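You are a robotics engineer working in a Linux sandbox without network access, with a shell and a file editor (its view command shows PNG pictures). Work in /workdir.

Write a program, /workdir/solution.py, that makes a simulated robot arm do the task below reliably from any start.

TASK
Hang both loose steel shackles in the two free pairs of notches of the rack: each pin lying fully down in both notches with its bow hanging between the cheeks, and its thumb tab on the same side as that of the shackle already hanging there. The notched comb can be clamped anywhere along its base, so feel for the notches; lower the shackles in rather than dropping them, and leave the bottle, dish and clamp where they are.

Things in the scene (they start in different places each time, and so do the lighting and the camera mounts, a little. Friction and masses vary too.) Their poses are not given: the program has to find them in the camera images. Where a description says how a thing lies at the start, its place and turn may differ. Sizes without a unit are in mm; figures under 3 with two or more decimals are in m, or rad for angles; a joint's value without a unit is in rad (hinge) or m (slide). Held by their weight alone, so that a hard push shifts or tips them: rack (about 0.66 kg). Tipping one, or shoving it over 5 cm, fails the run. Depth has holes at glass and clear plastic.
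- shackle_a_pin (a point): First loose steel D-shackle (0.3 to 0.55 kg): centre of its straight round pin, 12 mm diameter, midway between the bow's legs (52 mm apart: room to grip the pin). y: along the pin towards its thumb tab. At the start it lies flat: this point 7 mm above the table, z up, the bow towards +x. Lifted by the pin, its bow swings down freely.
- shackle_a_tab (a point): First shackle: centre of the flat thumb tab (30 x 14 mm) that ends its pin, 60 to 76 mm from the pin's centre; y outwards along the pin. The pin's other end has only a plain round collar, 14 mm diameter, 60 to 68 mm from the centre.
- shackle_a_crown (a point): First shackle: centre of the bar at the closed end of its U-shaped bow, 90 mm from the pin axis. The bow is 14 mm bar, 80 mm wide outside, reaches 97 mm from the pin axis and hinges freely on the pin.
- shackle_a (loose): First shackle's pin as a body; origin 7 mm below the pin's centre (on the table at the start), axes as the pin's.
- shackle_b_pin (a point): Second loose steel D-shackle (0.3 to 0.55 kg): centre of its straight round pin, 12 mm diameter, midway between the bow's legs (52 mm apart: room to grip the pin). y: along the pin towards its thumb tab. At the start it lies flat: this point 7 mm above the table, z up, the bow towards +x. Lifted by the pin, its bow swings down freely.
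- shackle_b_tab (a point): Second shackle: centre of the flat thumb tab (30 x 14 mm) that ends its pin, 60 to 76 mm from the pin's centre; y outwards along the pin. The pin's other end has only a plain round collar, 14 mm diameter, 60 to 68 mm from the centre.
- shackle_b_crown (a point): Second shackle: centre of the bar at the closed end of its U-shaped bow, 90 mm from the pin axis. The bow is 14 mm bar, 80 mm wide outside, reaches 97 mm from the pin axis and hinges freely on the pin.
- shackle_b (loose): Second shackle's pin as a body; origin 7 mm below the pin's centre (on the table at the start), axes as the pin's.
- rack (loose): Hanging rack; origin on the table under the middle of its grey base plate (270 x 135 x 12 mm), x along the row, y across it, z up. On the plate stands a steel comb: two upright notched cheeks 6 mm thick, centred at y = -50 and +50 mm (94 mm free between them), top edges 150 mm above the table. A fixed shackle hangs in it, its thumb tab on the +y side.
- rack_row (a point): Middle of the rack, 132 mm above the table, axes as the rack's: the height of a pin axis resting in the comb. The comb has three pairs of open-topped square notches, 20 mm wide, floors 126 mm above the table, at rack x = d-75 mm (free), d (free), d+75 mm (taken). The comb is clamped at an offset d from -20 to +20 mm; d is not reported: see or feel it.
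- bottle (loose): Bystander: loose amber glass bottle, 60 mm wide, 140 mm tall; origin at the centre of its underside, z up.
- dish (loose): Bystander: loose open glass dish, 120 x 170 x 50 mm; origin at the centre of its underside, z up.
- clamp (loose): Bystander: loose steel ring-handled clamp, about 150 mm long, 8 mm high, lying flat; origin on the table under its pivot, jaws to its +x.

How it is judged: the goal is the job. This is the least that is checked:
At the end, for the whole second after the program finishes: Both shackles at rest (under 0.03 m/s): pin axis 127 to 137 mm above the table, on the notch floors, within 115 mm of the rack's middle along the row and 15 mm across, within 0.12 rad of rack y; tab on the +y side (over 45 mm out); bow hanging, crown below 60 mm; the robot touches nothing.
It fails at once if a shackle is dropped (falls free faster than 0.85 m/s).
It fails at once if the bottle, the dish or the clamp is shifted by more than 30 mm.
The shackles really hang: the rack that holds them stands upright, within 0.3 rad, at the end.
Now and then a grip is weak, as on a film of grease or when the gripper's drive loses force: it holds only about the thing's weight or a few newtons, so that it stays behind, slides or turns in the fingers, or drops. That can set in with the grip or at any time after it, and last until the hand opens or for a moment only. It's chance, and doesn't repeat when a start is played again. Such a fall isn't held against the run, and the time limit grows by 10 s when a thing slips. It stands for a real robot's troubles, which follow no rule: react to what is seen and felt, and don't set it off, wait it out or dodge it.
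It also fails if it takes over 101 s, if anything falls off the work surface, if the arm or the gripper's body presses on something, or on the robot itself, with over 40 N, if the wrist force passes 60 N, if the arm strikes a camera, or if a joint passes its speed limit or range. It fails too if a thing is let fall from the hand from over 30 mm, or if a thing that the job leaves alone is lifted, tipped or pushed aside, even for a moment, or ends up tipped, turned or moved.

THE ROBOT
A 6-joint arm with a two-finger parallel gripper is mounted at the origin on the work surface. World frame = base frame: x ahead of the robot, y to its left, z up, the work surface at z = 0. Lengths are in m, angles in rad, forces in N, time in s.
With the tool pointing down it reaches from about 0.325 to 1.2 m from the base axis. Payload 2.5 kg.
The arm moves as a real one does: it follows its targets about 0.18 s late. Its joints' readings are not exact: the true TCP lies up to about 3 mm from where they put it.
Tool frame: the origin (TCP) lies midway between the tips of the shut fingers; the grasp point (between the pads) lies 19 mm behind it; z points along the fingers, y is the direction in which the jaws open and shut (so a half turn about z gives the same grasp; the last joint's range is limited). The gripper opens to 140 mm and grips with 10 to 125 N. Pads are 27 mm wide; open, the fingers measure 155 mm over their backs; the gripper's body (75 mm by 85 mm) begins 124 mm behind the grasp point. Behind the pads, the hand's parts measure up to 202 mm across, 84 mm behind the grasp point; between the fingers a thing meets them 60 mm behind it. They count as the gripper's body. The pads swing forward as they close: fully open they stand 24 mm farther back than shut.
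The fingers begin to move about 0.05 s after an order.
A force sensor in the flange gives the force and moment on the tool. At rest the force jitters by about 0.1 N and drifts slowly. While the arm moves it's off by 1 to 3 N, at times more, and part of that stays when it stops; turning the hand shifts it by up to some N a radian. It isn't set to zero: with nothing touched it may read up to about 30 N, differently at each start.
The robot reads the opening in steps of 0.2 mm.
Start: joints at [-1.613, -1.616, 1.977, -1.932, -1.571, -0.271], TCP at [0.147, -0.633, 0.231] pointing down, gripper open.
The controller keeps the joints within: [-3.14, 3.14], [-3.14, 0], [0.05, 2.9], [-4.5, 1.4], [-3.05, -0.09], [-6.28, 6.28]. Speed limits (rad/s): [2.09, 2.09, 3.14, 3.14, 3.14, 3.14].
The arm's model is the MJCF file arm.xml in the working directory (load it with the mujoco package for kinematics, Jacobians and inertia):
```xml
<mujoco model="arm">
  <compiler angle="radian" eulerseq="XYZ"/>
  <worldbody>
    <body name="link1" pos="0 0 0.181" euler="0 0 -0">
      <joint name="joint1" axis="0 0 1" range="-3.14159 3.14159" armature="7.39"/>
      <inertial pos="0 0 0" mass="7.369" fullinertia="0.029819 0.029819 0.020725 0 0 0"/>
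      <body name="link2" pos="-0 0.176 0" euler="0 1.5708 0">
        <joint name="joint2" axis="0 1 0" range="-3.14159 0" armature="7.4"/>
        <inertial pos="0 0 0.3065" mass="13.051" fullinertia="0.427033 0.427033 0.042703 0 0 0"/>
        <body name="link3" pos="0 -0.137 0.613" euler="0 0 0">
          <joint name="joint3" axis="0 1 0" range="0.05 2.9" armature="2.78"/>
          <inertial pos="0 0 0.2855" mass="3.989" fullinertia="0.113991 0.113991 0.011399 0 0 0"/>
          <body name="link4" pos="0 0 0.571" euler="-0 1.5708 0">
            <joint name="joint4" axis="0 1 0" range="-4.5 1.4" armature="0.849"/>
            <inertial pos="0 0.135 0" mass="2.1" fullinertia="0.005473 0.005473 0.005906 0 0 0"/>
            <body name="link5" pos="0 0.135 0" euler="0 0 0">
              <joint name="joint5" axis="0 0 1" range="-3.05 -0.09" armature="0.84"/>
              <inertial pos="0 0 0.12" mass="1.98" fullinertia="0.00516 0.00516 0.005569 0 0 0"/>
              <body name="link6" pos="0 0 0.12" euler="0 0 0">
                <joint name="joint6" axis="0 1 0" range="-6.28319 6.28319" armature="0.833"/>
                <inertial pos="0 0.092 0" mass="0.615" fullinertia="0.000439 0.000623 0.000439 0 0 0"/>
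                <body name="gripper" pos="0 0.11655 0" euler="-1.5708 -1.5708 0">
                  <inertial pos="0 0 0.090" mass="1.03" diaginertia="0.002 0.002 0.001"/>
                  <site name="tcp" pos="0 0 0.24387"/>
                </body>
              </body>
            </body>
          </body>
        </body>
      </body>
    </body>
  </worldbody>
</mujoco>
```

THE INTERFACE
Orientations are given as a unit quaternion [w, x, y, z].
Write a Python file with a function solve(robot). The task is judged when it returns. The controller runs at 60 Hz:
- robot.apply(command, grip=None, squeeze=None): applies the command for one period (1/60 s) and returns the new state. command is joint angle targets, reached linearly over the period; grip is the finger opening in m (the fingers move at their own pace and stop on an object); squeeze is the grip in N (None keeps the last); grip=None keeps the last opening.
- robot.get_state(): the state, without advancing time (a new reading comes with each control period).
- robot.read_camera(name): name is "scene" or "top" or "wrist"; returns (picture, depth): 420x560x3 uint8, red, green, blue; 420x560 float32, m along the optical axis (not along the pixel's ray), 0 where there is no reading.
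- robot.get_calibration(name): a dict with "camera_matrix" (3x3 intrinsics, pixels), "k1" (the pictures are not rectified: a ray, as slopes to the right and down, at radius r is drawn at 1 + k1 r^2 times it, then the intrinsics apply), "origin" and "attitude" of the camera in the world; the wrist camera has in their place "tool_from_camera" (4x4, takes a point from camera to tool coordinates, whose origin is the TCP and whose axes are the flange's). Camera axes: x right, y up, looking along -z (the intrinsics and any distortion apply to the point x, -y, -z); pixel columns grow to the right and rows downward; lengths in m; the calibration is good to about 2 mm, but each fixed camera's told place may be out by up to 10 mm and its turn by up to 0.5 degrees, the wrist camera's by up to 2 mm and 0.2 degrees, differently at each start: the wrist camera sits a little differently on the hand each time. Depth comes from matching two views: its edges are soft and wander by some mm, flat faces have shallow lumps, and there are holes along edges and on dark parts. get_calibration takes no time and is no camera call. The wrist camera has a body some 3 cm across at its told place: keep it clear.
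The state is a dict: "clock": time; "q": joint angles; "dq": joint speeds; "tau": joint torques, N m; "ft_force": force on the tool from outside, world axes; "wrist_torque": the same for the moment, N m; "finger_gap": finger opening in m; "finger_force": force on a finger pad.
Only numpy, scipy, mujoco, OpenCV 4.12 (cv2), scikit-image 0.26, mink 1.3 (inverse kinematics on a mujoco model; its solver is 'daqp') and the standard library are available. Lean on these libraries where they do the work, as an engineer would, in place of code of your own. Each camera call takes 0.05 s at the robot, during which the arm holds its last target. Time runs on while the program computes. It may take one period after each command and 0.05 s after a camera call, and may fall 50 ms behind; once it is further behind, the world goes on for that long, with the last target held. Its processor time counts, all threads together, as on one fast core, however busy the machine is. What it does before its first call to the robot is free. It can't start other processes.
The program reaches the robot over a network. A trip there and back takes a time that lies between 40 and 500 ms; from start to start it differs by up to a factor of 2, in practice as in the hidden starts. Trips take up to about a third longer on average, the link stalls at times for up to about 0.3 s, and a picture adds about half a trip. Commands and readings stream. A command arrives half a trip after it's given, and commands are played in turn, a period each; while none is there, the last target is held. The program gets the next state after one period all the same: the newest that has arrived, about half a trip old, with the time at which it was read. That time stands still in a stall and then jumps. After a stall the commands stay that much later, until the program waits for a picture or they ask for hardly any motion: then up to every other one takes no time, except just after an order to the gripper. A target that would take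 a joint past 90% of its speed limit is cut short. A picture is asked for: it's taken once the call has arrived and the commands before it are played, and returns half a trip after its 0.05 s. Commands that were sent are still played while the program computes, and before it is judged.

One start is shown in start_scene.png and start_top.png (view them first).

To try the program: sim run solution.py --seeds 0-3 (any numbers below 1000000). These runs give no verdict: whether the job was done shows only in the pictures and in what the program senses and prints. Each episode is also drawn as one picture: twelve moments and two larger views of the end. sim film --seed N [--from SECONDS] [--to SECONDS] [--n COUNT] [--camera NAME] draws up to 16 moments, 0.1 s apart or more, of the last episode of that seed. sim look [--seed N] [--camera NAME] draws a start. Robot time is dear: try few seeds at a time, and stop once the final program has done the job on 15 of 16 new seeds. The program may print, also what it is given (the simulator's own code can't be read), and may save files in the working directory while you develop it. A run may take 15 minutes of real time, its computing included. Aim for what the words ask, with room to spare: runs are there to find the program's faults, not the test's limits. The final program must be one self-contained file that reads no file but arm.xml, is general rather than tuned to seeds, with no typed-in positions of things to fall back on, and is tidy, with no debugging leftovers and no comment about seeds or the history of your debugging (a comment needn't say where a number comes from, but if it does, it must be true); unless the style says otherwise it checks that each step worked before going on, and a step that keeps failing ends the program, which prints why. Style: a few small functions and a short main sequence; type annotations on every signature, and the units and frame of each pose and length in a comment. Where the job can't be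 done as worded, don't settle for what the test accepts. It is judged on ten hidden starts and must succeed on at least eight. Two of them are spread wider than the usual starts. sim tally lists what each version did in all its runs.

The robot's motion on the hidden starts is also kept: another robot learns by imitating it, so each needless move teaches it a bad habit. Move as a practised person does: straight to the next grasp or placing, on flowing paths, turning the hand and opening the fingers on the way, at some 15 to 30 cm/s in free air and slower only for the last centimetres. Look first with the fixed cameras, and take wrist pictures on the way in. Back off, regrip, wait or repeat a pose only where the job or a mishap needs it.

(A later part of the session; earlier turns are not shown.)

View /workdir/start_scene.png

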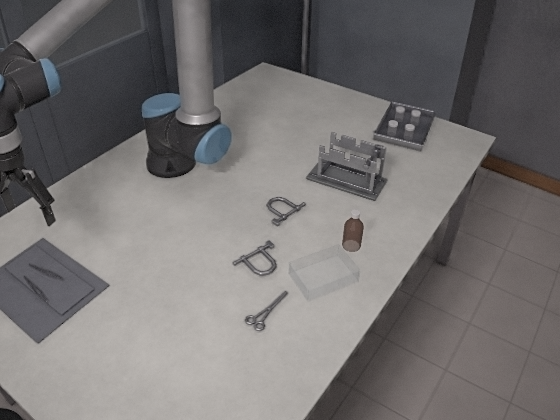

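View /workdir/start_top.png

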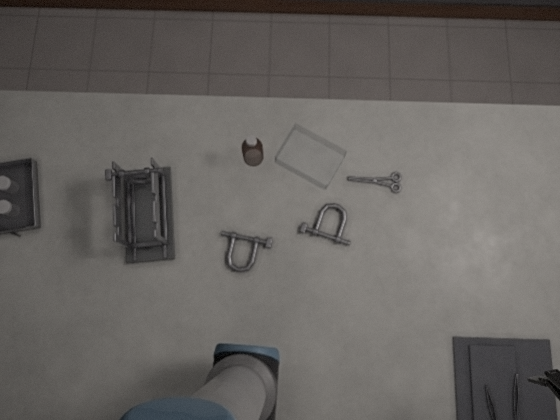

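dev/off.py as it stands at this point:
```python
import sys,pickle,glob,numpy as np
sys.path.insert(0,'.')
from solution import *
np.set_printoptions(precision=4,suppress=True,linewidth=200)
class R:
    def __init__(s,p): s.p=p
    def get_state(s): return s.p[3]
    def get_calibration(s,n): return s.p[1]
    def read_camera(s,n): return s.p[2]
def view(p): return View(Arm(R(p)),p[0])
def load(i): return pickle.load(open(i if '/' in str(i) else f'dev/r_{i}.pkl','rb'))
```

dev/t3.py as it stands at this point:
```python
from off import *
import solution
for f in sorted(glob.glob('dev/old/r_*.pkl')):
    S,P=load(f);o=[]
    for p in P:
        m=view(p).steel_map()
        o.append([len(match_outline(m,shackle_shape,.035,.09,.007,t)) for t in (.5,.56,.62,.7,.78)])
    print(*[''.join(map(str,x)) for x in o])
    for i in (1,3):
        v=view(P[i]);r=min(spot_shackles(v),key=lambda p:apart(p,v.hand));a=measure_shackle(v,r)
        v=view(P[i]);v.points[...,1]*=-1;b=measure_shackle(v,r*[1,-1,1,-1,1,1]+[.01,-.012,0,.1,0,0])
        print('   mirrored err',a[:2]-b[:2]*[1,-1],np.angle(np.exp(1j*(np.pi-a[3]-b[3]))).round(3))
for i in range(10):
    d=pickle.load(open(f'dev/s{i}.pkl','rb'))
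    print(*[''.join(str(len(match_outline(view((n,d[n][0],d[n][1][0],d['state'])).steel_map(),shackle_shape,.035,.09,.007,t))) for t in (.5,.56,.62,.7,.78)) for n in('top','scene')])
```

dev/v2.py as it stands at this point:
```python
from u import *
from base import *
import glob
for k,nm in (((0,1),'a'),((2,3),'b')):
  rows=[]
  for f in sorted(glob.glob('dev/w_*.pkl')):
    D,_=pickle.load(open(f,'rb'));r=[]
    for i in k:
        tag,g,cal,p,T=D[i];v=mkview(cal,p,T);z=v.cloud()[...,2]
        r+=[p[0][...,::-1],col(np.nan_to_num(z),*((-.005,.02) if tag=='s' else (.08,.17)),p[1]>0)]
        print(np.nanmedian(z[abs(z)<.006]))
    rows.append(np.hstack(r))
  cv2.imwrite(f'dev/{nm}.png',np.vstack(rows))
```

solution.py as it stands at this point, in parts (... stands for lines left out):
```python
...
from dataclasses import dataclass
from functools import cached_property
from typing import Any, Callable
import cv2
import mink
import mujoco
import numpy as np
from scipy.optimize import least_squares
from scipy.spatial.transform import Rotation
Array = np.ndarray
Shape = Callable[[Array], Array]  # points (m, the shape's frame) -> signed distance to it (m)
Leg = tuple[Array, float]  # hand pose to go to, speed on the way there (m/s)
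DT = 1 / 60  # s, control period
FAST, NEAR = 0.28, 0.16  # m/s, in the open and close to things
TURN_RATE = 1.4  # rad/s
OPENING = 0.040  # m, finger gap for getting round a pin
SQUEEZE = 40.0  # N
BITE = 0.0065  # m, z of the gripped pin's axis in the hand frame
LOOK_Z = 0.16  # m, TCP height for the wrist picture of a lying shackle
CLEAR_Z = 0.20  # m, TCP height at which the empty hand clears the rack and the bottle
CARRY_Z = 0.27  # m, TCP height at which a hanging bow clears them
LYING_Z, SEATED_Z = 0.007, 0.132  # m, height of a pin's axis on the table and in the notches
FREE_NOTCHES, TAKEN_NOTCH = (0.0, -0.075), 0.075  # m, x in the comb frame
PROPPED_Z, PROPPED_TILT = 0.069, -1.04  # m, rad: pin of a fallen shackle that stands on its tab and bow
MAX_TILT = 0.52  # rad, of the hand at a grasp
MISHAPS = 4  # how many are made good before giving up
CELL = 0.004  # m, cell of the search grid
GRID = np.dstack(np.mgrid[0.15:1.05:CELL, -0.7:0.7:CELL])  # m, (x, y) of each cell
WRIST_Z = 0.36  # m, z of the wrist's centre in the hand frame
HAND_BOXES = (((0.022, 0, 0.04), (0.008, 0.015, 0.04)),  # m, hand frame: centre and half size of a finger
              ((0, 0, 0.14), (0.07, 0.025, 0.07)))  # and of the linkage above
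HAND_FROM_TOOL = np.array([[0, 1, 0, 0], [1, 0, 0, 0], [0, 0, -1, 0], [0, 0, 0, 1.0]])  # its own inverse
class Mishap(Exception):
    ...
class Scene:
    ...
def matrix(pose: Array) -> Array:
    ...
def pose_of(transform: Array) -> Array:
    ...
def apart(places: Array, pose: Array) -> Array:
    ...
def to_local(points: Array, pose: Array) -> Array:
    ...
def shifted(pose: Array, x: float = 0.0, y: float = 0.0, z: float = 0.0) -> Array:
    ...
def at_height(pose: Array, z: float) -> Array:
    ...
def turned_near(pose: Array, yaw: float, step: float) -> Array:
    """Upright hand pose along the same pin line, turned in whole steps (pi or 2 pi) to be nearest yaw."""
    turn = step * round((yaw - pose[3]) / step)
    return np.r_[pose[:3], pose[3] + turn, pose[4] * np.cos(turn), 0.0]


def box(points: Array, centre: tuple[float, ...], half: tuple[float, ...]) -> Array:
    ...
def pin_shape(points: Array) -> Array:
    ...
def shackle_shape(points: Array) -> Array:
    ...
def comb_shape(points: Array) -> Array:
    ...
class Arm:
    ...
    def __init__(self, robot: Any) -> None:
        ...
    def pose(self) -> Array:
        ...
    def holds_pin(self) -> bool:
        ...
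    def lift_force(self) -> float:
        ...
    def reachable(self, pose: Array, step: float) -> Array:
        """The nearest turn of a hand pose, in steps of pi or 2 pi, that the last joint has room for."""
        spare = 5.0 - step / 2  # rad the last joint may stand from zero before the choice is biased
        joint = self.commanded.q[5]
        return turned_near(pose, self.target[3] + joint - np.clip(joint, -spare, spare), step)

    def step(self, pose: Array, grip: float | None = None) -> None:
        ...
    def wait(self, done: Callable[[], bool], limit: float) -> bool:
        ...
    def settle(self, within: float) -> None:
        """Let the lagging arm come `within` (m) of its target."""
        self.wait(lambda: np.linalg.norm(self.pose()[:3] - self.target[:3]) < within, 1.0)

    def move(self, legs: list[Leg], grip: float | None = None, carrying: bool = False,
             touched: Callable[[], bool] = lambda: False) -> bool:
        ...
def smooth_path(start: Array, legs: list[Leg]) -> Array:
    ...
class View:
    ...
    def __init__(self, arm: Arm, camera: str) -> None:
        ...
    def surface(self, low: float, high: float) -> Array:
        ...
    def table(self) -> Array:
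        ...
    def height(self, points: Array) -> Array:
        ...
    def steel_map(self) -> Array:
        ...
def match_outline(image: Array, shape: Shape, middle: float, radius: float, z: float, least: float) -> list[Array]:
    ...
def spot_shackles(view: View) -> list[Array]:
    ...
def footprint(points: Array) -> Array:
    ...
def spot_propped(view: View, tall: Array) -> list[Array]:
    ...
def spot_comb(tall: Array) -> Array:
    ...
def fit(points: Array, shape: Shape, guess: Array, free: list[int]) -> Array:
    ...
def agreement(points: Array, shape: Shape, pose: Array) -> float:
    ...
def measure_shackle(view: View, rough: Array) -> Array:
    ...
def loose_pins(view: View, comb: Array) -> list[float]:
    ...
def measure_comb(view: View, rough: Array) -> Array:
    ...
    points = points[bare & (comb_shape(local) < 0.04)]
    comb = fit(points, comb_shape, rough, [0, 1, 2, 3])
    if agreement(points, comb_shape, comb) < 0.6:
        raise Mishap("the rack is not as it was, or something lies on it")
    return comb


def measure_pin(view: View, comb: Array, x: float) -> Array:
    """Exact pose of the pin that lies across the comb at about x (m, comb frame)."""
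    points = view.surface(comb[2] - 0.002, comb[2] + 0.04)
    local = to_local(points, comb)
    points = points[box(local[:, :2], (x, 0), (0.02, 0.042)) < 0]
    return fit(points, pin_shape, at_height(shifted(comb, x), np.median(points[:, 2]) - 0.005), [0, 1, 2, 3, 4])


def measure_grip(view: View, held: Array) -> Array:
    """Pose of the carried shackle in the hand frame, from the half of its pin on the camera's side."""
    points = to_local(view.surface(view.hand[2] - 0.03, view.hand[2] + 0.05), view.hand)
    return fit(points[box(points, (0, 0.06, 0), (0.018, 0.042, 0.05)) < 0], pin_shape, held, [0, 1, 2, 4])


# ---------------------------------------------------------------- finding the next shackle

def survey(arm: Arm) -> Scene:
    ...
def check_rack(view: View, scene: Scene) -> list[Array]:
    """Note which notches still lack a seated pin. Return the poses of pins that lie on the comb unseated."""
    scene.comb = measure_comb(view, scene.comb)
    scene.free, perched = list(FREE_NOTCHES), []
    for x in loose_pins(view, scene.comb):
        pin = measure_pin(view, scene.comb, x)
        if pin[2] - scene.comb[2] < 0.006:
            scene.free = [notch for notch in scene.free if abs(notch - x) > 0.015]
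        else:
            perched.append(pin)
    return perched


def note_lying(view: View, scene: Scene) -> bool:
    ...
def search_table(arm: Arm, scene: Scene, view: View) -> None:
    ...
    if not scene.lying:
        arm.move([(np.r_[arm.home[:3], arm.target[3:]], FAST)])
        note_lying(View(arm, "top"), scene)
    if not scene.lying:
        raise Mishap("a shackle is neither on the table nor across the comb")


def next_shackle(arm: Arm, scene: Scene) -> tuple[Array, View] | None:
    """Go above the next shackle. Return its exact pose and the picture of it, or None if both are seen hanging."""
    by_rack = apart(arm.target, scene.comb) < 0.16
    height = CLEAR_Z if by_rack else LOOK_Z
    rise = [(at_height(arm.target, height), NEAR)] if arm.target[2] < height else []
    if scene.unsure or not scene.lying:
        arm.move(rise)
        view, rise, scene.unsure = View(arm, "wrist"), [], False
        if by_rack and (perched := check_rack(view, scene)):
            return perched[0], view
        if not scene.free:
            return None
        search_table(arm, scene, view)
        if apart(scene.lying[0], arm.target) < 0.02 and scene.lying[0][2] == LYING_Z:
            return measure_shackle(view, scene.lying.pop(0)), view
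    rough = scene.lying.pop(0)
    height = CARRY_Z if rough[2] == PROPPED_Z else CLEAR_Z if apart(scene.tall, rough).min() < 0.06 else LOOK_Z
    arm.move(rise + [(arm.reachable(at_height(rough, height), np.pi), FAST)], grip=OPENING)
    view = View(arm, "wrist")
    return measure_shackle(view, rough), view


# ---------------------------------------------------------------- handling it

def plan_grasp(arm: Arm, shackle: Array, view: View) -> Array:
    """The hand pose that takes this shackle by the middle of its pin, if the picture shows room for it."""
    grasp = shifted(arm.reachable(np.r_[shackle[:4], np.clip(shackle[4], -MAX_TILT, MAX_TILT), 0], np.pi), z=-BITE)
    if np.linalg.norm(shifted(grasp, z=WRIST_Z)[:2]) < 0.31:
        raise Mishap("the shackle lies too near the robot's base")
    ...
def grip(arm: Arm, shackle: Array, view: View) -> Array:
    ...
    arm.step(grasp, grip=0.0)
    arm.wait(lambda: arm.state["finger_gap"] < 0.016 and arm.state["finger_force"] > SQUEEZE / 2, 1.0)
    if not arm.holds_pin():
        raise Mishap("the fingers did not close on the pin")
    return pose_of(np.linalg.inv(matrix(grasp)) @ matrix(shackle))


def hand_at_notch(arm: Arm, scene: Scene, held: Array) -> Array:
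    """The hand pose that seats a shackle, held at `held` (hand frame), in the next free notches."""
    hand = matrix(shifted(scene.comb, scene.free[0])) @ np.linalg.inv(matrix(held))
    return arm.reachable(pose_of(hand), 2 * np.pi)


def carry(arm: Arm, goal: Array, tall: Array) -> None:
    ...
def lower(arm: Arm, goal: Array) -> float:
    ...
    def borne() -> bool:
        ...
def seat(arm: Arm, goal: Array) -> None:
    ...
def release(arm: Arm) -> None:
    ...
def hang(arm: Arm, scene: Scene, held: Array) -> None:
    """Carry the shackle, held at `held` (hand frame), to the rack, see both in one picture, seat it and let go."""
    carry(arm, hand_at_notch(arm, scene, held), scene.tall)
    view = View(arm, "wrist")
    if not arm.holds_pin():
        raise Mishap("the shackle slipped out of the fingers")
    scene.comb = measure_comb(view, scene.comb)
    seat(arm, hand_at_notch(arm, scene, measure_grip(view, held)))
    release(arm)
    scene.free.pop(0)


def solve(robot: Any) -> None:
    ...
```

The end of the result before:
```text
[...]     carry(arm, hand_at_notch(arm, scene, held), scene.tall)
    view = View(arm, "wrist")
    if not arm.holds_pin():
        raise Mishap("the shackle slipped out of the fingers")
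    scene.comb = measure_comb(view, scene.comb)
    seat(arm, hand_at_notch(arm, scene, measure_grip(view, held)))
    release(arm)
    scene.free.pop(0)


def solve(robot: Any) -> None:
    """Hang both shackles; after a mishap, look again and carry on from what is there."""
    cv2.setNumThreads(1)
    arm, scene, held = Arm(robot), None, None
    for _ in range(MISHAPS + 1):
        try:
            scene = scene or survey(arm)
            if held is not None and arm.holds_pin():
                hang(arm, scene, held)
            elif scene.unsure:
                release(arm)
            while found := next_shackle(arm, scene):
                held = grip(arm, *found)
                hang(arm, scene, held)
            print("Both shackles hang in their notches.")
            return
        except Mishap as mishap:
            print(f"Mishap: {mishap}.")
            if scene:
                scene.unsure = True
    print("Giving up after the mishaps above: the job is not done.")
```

```bash
cd /workdir; python - <<'E'
s=open('solution.py').read()
def rep(a,b):
    global s
    assert s.count(a)==1,a
    s=s.replace(a,b)
def block(a,b,new):
    global s
    s=s[:s.index(a)]+new+(s[s.index(b):] if b else '')
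rep('''        spare = 5.0 - step / 2  # rad the last joint may stand from zero before the choice is biased
        joint = self.commanded.q[5]
''','''        spare = 5.8 - step / 2  # rad the last joint may stand from zero before the choice is biased
        sweep = np.arctan2(pose[1], pose[0]) - np.arctan2(self.target[1], self.target[0])  # rad, of the base
        joint = self.commanded.q[5] + sweep  # rad, on arriving there with the present yaw
''')
rep('''        """Let the lagging arm come `within` (m) of its target."""
        self.wait(lambda: np.linalg.norm(self.pose()[:3] - self.target[:3]) < within, 1.0)''',
'''        """Let the lagging hand come `within` (m) of its target; turns count at a radius of 5 cm."""
        self.wait(lambda: np.linalg.norm((matrix(self.pose()) - matrix(self.target)) * [0.05, 0.05, 0.05, 1]) < within,
                  1.0)''')
block("def measure_pin","def measure_grip",'''def measure_pin(view: View, comb: Array, x: float) -> Array:
    """Exact pose of the pin that lies across the comb at about x (m, comb frame)."""
    points = view.surface(comb[2] - 0.002, comb[2] + 0.04)
    middle = points[box(to_local(points, comb)[:, :2], (x, 0), (0.02, 0.042)) < 0]
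    pin = fit(middle, pin_shape, at_height(shifted(comb, x), np.median(middle[:, 2]) - 0.005), [0, 1, 2, 3, 4])
    local = to_local(points, pin)
    wings = local[np.abs(np.hypot(local[:, 0], local[:, 2]) - 0.015) < 0.004]  # wider than the collar
    ahead, behind = (np.sum(np.abs(wings[:, 1] - y) < 0.008) for y in (0.068, -0.068))
    return turned_near(pin, pin[3] + np.pi, np.pi) if behind > ahead + 100 else pin


''')
rep("Return the poses of pins that lie on the comb unseated.","Return the poses of pins that are not down, or reversed.")
rep("scene.free, perched = list","scene.free, misplaced = list")
rep("if pin[2] - scene.comb[2] < 0.006:","if pin[2] - scene.comb[2] < 0.006 and np.cos(pin[3] - scene.comb[3]) > 0:")
rep("            perched.append(pin)\n    return perched","            misplaced.append(pin)\n    return misplaced")
block("def next_shackle","# ---------------------------------------------------------------- handling",'''def approach(arm: Arm, scene: Scene, rise: list[Leg]) -> tuple[Array, View]:
    """Go by way of `rise` to above the first shackle in line. Return its exact pose and the picture of it."""
    rough = scene.lying.pop(0)
    height = CLEAR_Z if apart(scene.tall, rough).min() < 0.06 else LOOK_Z
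    above = at_height(rough, CARRY_Z if rough[2] == PROPPED_Z else height)
    arm.move(rise + [(arm.reachable(above, np.pi), FAST)], grip=OPENING)
    view = View(arm, "wrist")
    return measure_shackle(view, rough), view


def next_shackle(arm: Arm, scene: Scene) -> tuple[Array, View] | None:
    """Find the next shackle and go above it. Return its pose and the picture, or None if both are seen hanging."""
    by_rack = apart(arm.target, scene.comb) < 0.16
    height = CLEAR_Z if by_rack else LOOK_Z
    rise = [(at_height(arm.target, height), NEAR)] if arm.target[2] < height else []
    if scene.lying and not scene.unsure:
        return approach(arm, scene, rise)
    arm.move(rise)
    view, scene.unsure = View(arm, "wrist"), False
    if by_rack and (misplaced := check_rack(view, scene)):
        return misplaced[0], view
    if not scene.free:
        return None
    search_table(arm, scene, view)
    if apart(scene.lying[0], arm.target) < 0.02 and scene.lying[0][2] != PROPPED_Z:
        return measure_shackle(view, scene.lying.pop(0)), view
    return approach(arm, scene, [])


''')
block("def hand_at_notch","def carry",'''def hand_at_notch(scene: Scene, held: Array) -> Array:
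    """The hand pose that seats a shackle, held at `held` (hand frame), in the next free notches."""
    if not scene.free:
        raise Mishap("no notch is free")
    return pose_of(matrix(shifted(scene.comb, scene.free[0])) @ np.linalg.inv(matrix(held)))


''')
rep("carry(arm, hand_at_notch(arm, scene, held), scene.tall)","carry(arm, arm.reachable(hand_at_notch(scene, held), 2 * np.pi), scene.tall)")
rep('''    scene.comb = measure_comb(view, scene.comb)
    seat(arm, hand_at_notch(arm, scene, measure_grip(view, held)))''','''    for pin in check_rack(view, scene):  # keep away from a pin that has fallen onto the comb
        scene.free.sort(key=lambda x: -apart(pin, shifted(scene.comb, x)))
    seat(arm, turned_near(hand_at_notch(scene, measure_grip(view, held)), arm.target[3], 2 * np.pi))''')
rep('"""Upright hand pose along the same pin line, turned in whole steps (pi or 2 pi) to be nearest yaw."""','"""The pose along the same pin line, without swing, turned in whole steps (pi or 2 pi) to be nearest yaw."""')
open('solution.py','w').write(s)
E
cat > dev/t5.py <<'E'
from off import *
import solution
A=[];_a=solution.agreement
def ag(*a): r=_a(*a);A.append(round(float(r),2));return r
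solution.agreement=ag
for f in sorted(glob.glob('dev/old/r_*.pkl')):
    S,P=load(f);sc=survey(Arm(R(P[0])));o=[]
    for i in (1,3): A.clear();measure_shackle(view(P[i]),sc.lying.pop(0));o.append(A[:2])
    for i in (2,4,5): A.clear();m=check_rack(view(P[i]),sc);o.append((len(m),list(sc.free),A[0]))
    v=view(P[5]);c=sc.comb+[0,0,0,np.pi,0,0]
    print(o,[round(float(np.cos(measure_pin(v,c,x)[3]-c[3]))) for x in (0,.075)])
E
python dev/t5.py; sim run solution.py --seeds 100-103
```

```text
[[0.99, 0.92], [0.99, 0.91], (0, [0.0, -0.075], 0.97), (0, [-0.075], 0.95), (0, [], 0.95)] [-1, -1]
[[0.99, 0.92], [0.99, 0.91], (0, [0.0, -0.075], 0.98), (0, [-0.075], 0.96), (0, [], 0.96)] [-1, -1]
[[0.99, 0.93], [0.99, 0.92], (0, [0.0, -0.075], 0.97), (0, [-0.075], 0.95), (0, [], 0.95)] [-1, -1]
[[0.99, 0.91], [0.99, 0.92], (0, [0.0, -0.075], 0.97), (0, [-0.075], 0.96), (0, [], 0.96)] [-1, -1]
[[0.99, 0.92], [0.99, 0.93], (0, [0.0, -0.075], 0.98), (0, [-0.075], 0.97), (0, [], 0.97)] [1, -1]
[[0.99, 0.9], [0.99, 0.91], (0, [0.0, -0.075], 0.98), (0, [-0.075], 0.96), (0, [], 0.96)] [-1, -1]
[[0.99, 0.91], [0.99, 0.91], (0, [0.0, -0.075], 0.97), (0, [-0.075], 0.95), (0, [], 0.95)] [-1, -1]
seed 100: ran (27.08 s, 0.92 s of it while the program computed)
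  peaks (forces smoothed over 0.04 s; joint_speed as a share of its limit): {'wrist_N': 12.99, 'joint_speed': 0.3}
  printed:
    Both shackles hang in their notches.
seed 101: ran (26.59 s, 0.89 s of it while the program computed)
  peaks (forces smoothed over 0.04 s; joint_speed as a share of its limit): {'wrist_N': 20.36, 'joint_speed': 0.54}
  printed:
    Both shackles hang in their notches.
seed 102: ran (27.07 s, 0.92 s of it while the program computed)
  peaks (forces smoothed over 0.04 s; joint_speed as a share of its limit): {'wrist_N': 19.76, 'joint_speed': 0.39}
  printed:
    Both shackles hang in their notches.
seed 103: ran (30.44 s, 1.07 s of it while the program computed)
  peaks (forces smoothed over 0.04 s; joint_speed as a share of its limit): {'wrist_N': 10.59, 'joint_speed': 0.41}
  printed:
    Mishap: the shackle slipped out of the fingers.
    Both shackles hang in their notches.
seed 100 drawn, picture: /workdir/pics/film_46_100.png
seed 101 drawn, picture: /workdir/pics/film_46_101.png
seed 102 drawn, picture: /workdir/pics/film_46_102.png
seed 103 drawn, picture: /workdir/pics/film_46_103.png
4 run
```

```bash
cd /workdir; for r in 104-107 108-111 112-115; do sim run solution.py --seeds $r | tee dev/out.txt | grep -v drawn; grep -q -E "stopped|Giving" dev/out.txt && break; done; python - <<'E'
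import cv2,glob,numpy as np
fs=sorted(glob.glob('pics/film_*_1[01][0-9].png'),key=lambda f:f[-7:])
for k,nm in ((0,'a'),(8,'b')):
    im=[cv2.putText(cv2.resize(cv2.imread(f)[675:],(960,360)),f[-7:-4],(10,50),0,1,(0,255,255),2) for f in fs[k:k+8]]
    if len(im)==8: cv2.imwrite(f'dev/{nm}.png',np.vstack([np.hstack(im[i:i+2]) for i in range(0,8,2)]))
E
```

View /workdir/dev/a.png

View /workdir/dev/b.png

```text
seed 104: ran (26.17 s, 0.88 s of it while the program computed)
  peaks (forces smoothed over 0.04 s; joint_speed as a share of its limit): {'wrist_N': 14.72, 'joint_speed': 0.27}
  printed:
    Both shackles hang in their notches.
seed 105: ran (25.92 s, 0.94 s of it while the program computed)
  peaks (forces smoothed over 0.04 s; joint_speed as a share of its limit): {'wrist_N': 18.81, 'joint_speed': 0.6}
  printed:
    Both shackles hang in their notches.
seed 106: ran (27.03 s, 0.9 s of it while the program computed)
  peaks (forces smoothed over 0.04 s; joint_speed as a share of its limit): {'wrist_N': 11.14, 'joint_speed': 0.39}
  printed:
    Both shackles hang in their notches.
seed 107: ran (30.72 s, 1.03 s of it while the program computed)
  peaks (forces smoothed over 0.04 s; joint_speed as a share of its limit): {'wrist_N': 9.26, 'joint_speed': 0.52}
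  printed:
    Mishap: the shackle slipped out of the fingers.
    Both shackles hang in their notches.
4 run
seed 108: ran (25.15 s, 0.9 s of it while the program computed)
  peaks (forces smoothed over 0.04 s; joint_speed as a share of its limit): {'wrist_N': 13.57, 'joint_speed': 0.63}
  printed:
    Both shackles hang in their notches.
seed 109: ran (28.71 s, 0.91 s of it while the program computed)
  peaks (forces smoothed over 0.04 s; joint_speed as a share of its limit): {'wrist_N': 18.79, 'joint_speed': 0.35}
  printed:
    Both shackles hang in their notches.
seed 110: ran (25.9 s, 0.84 s of it while the program computed)
  peaks (forces smoothed over 0.04 s; joint_speed as a share of its limit): {'wrist_N': 13.35, 'joint_speed': 0.58}
  printed:
    Both shackles hang in their notches.
seed 111: ran (27.17 s, 0.85 s of it while the program computed)
  peaks (forces smoothed over 0.04 s; joint_speed as a share of its limit): {'wrist_N': 11.84, 'joint_speed': 0.59}
  printed:
    Both shackles hang in their notches.
4 run
seed 112: ran (26.18 s, 0.89 s of it while the program computed)
  peaks (forces smoothed over 0.04 s; joint_speed as a share of its limit): {'wrist_N': 9.62, 'joint_speed': 0.26}
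  printed:
    Both shackles hang in their notches.
seed 113: ran (26.75 s, 0.88 s of it while the program computed)
  peaks (forces smoothed over 0.04 s; joint_speed as a share of its limit): {'wrist_N': 9.5, 'joint_speed': 0.52}
  printed:
    Both shackles hang in their notches.
seed 114: ran (25.76 s, 0.87 s of it while the program computed)
  peaks (forces smoothed over 0.04 s; joint_speed as a share of its limit): {'wrist_N': 8.59, 'joint_speed': 0.52}
  printed:
    Both shackles hang in their notches.
seed 115: ran (26.47 s, 0.92 s of it while the program computed)
  peaks (forces smoothed over 0.04 s; joint_speed as a share of its limit): {'wrist_N': 19.48, 'joint_speed': 0.59}
  printed:
    Both shackles hang in their notches.
4 run
```

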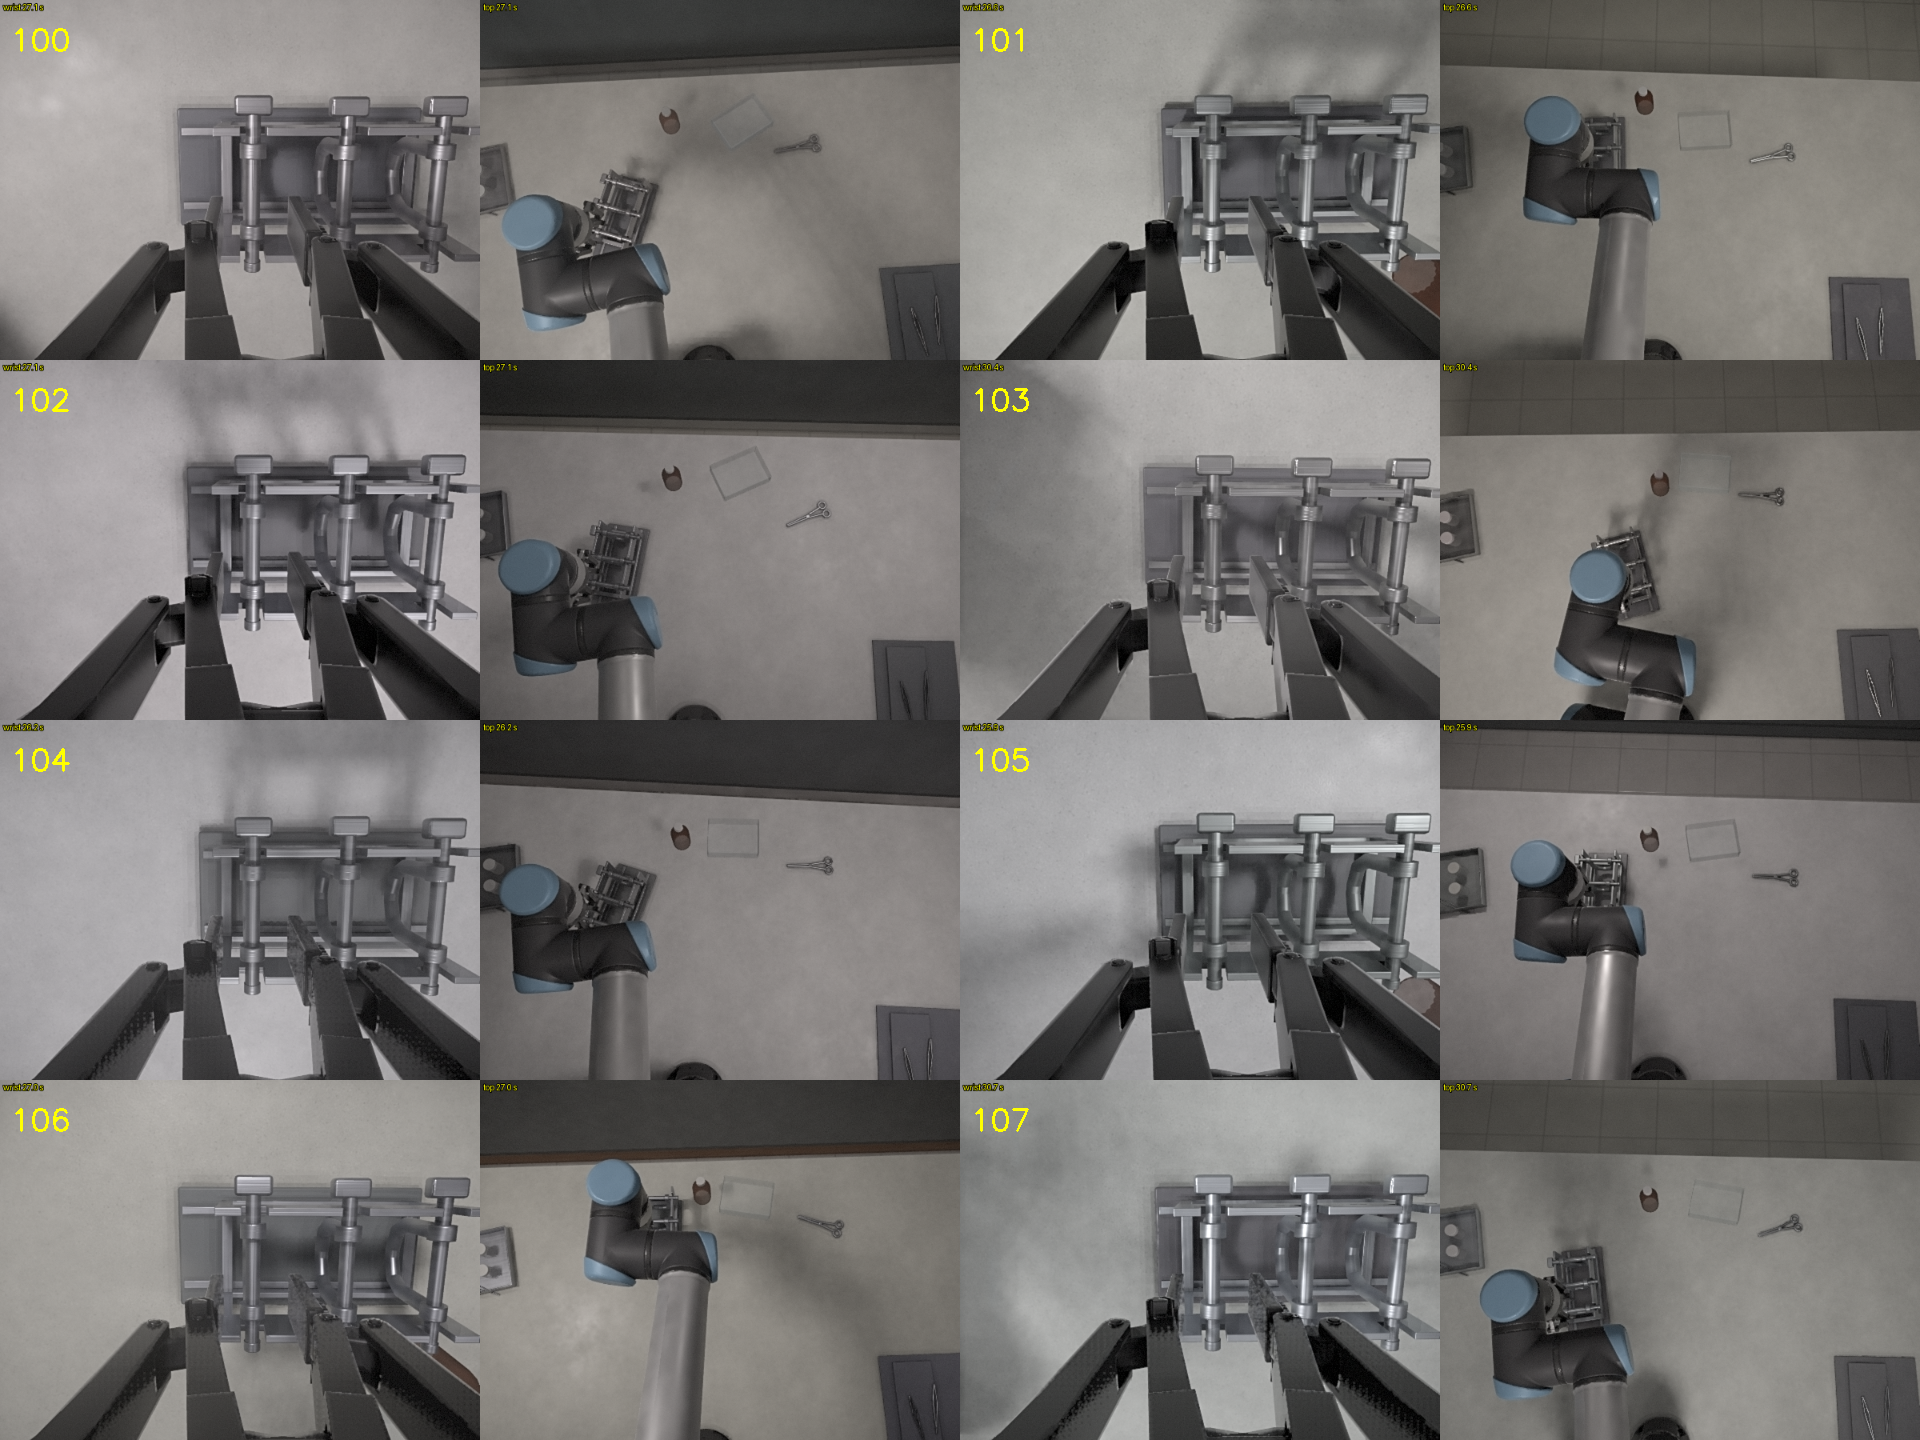

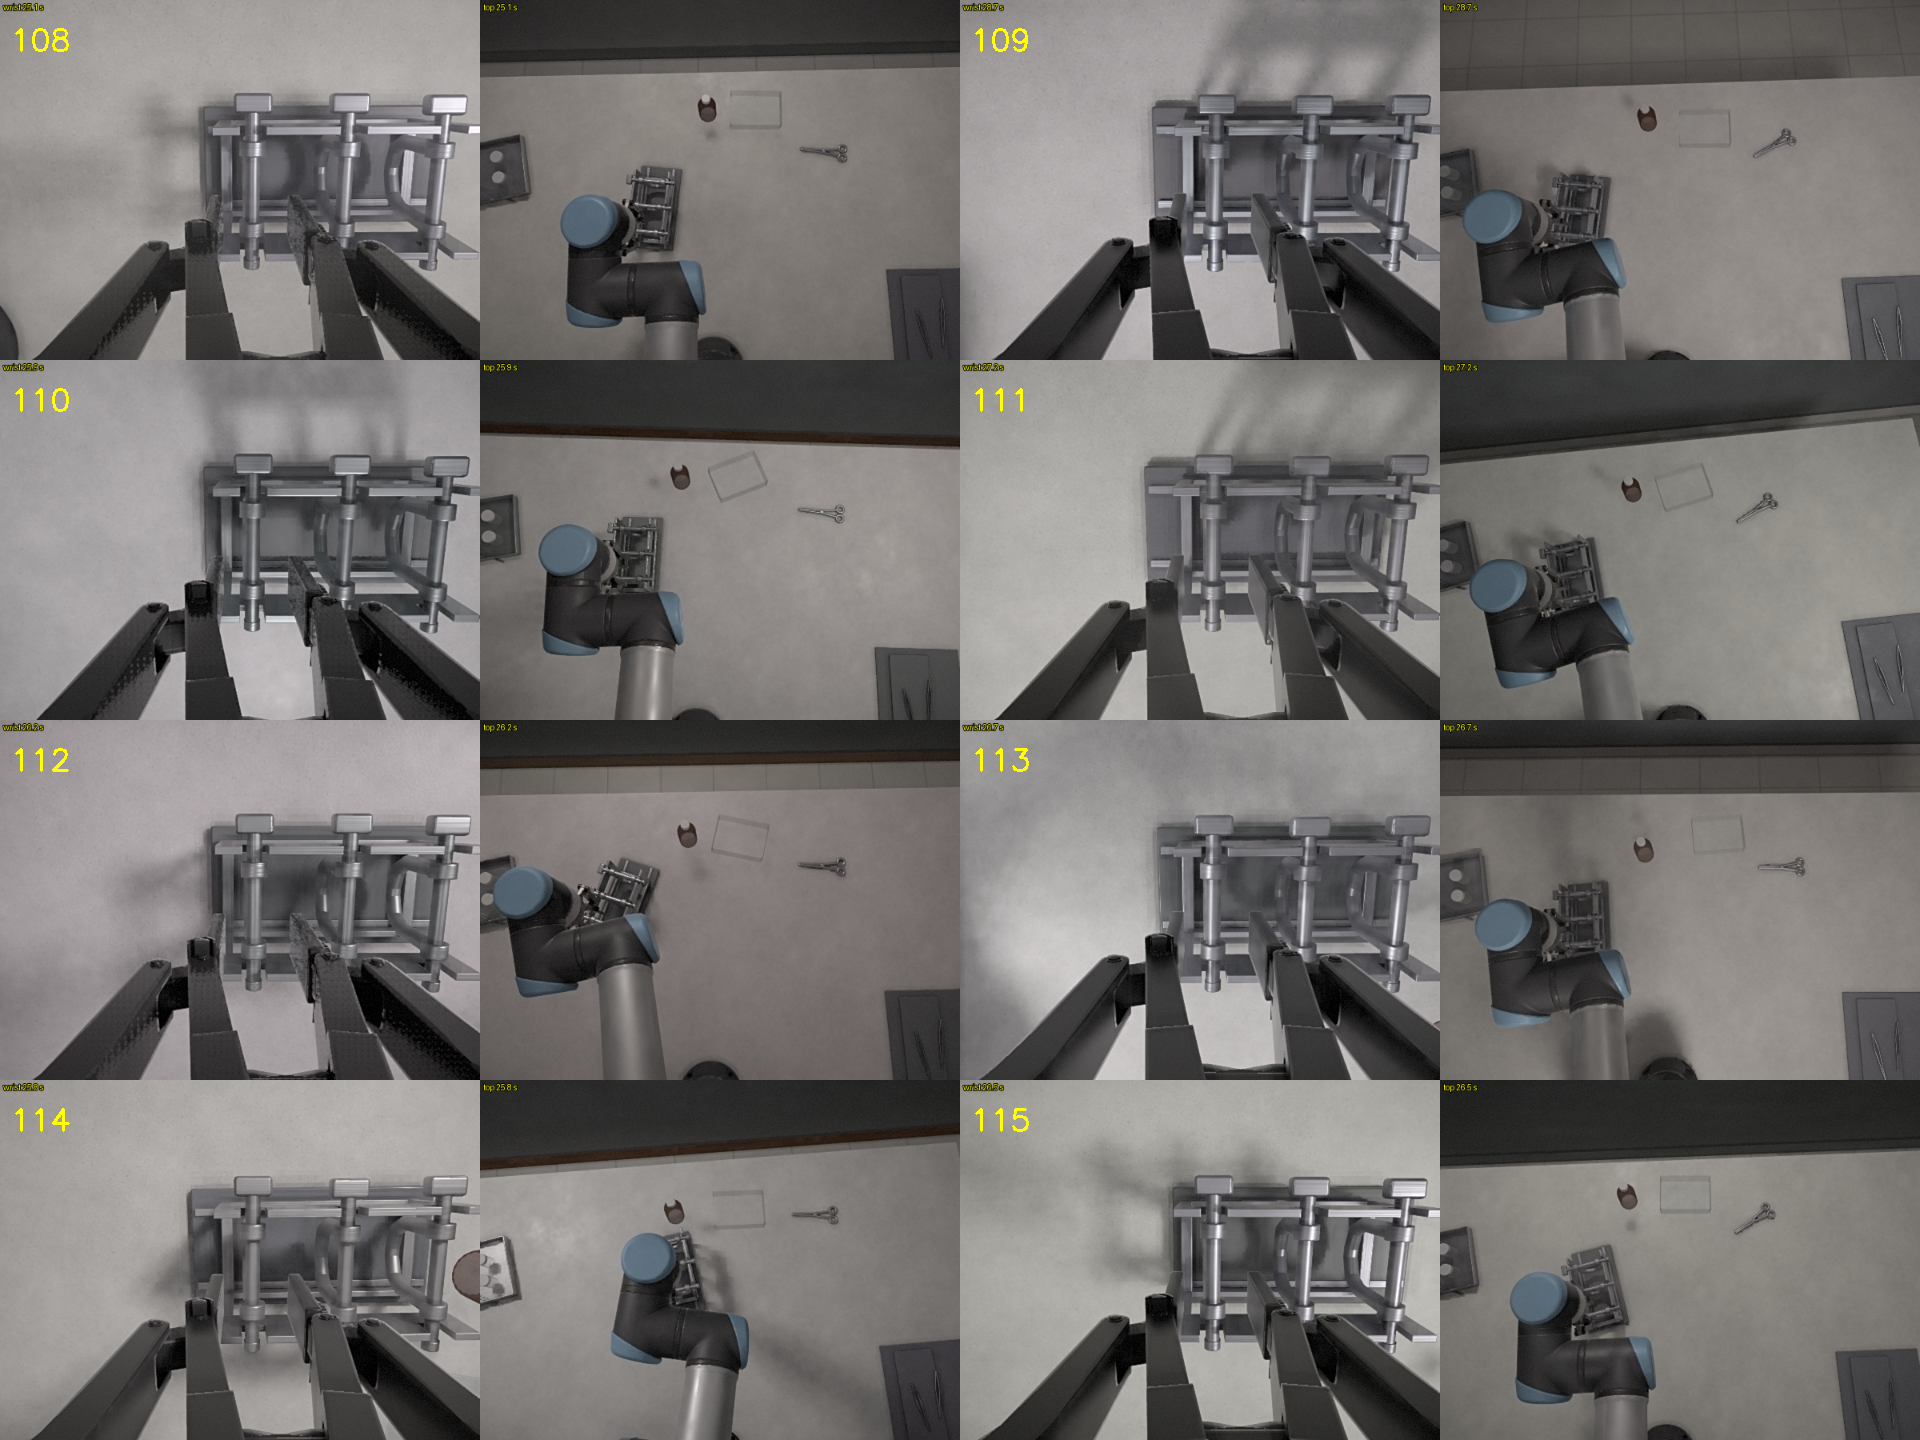

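```bash
cd /workdir; sim tally | tail -30; grep -n -i -E "seed|debug|dev/" solution.py; python - <<'E'
import cv2,glob,numpy as np
cv2.imwrite('dev/a.png',np.vstack([cv2.imread(glob.glob(f'pics/film_*_{s}.png')[0])[:675] for s in (103,107)]))
E
```

View /workdir/dev/a.png

```text
versions 1-2: 13 runs
version 3, dev/t.py: 2 runs, on seeds 0-1; peak wrist force 8 N, highest fall 0 mm, largest shift of a thing to be left alone 0 mm
version 4, dev/t.py: 2 runs, on seeds 0-1; peak wrist force 18 N, highest fall 0 mm, largest shift of a thing to be left alone 0 mm
version 5, dev/t.py: 6 runs, on seeds 0,2-6; peak wrist force 25 N, highest fall 0 mm, largest shift of a thing to be left alone 0 mm
version 6, dev/t.py: 2 runs, on seeds 1,6; peak wrist force 63 N, highest fall 0 mm, largest shift of a thing to be left alone 0 mm
version 7, dev/t.py: 2 runs, on seeds 4,6; peak wrist force 62 N, highest fall 0 mm, largest shift of a thing to be left alone 0 mm
version 8, dev/t.py: 2 runs, on seeds 6-7; peak wrist force 60 N, highest fall 0 mm, largest shift of a thing to be left alone 0 mm
version 9, dev/t.py: 3 runs, on seeds 1,3,7; peak wrist force 61 N, highest fall 0 mm, largest shift of a thing to be left alone 0 mm
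version 10, dev/t.py: 3 runs, on seeds 1,3,7; peak wrist force 24 N, highest fall 31 mm, largest shift of a thing to be left alone 0 mm
version 11, dev/t.py: 3 runs, on seeds 1,3,7; peak wrist force 11 N, highest fall 28 mm, largest shift of a thing to be left alone 0 mm
version 12, dev/t.py: 3 runs, on seeds 4-5,7; peak wrist force 13 N, highest fall 29 mm, largest shift of a thing to be left alone 0 mm
version 13, dev/t.py: 1 runs, on seeds 4; peak wrist force 19 N, highest fall 3 mm, largest shift of a thing to be left alone 0 mm
version 14, solution.py as it stands: 16 runs, on seeds 100-115; peak wrist force 20 N, highest fall 5 mm, largest shift of a thing to be left alone 0 mm
```

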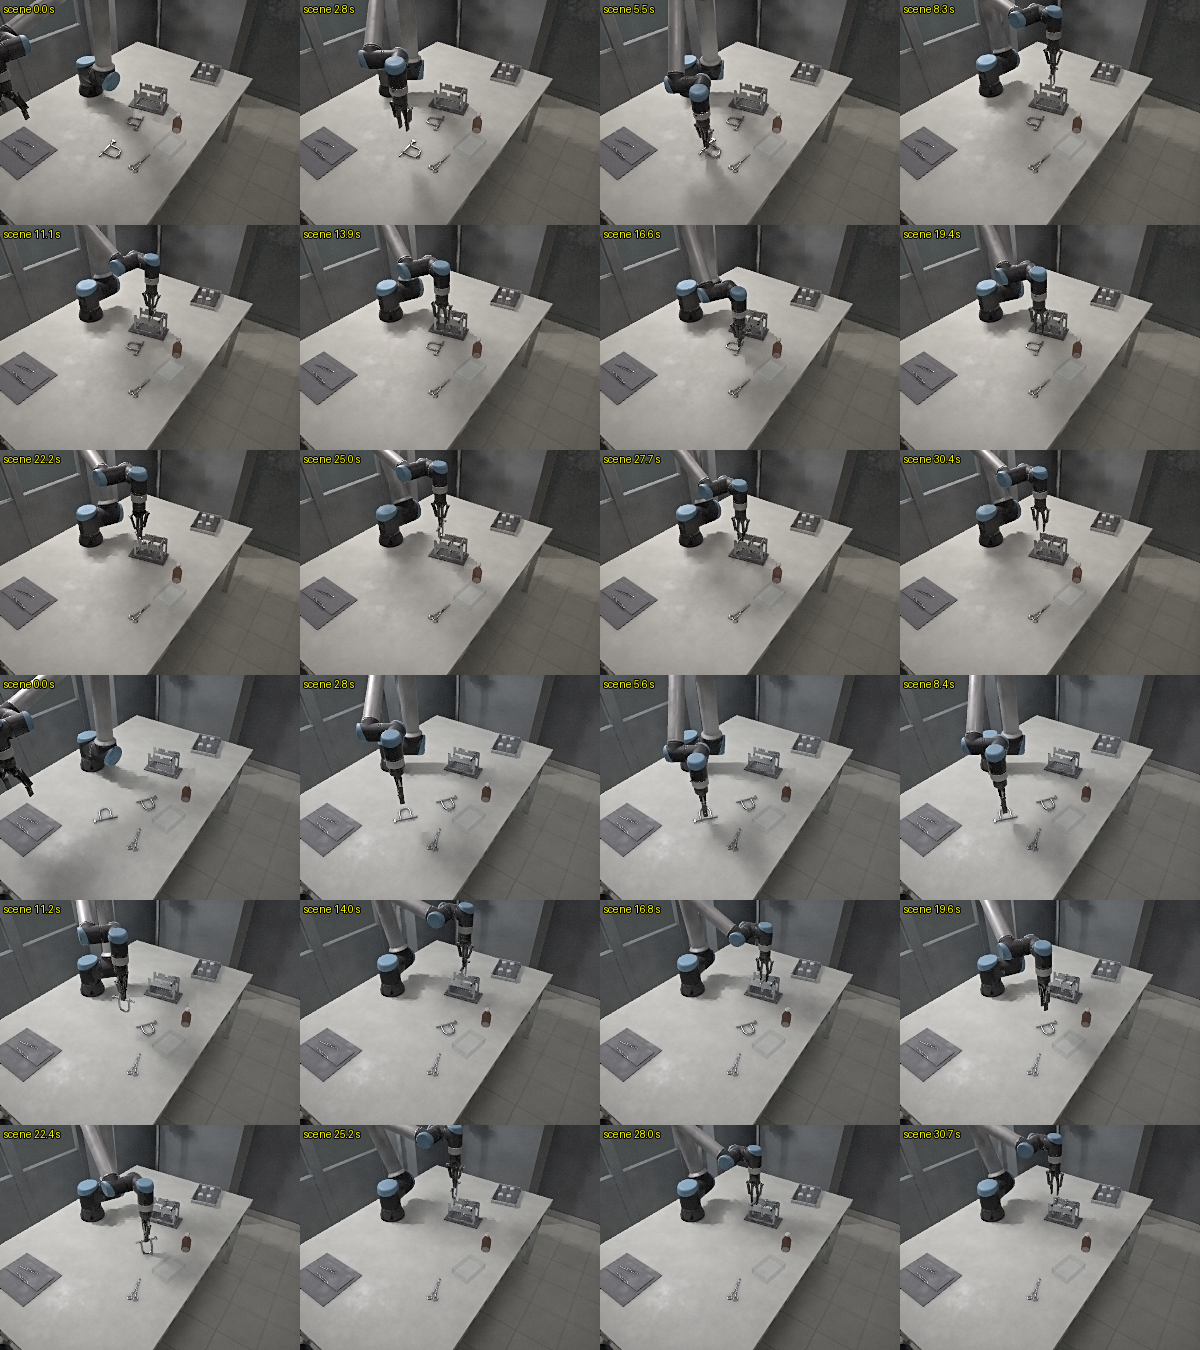

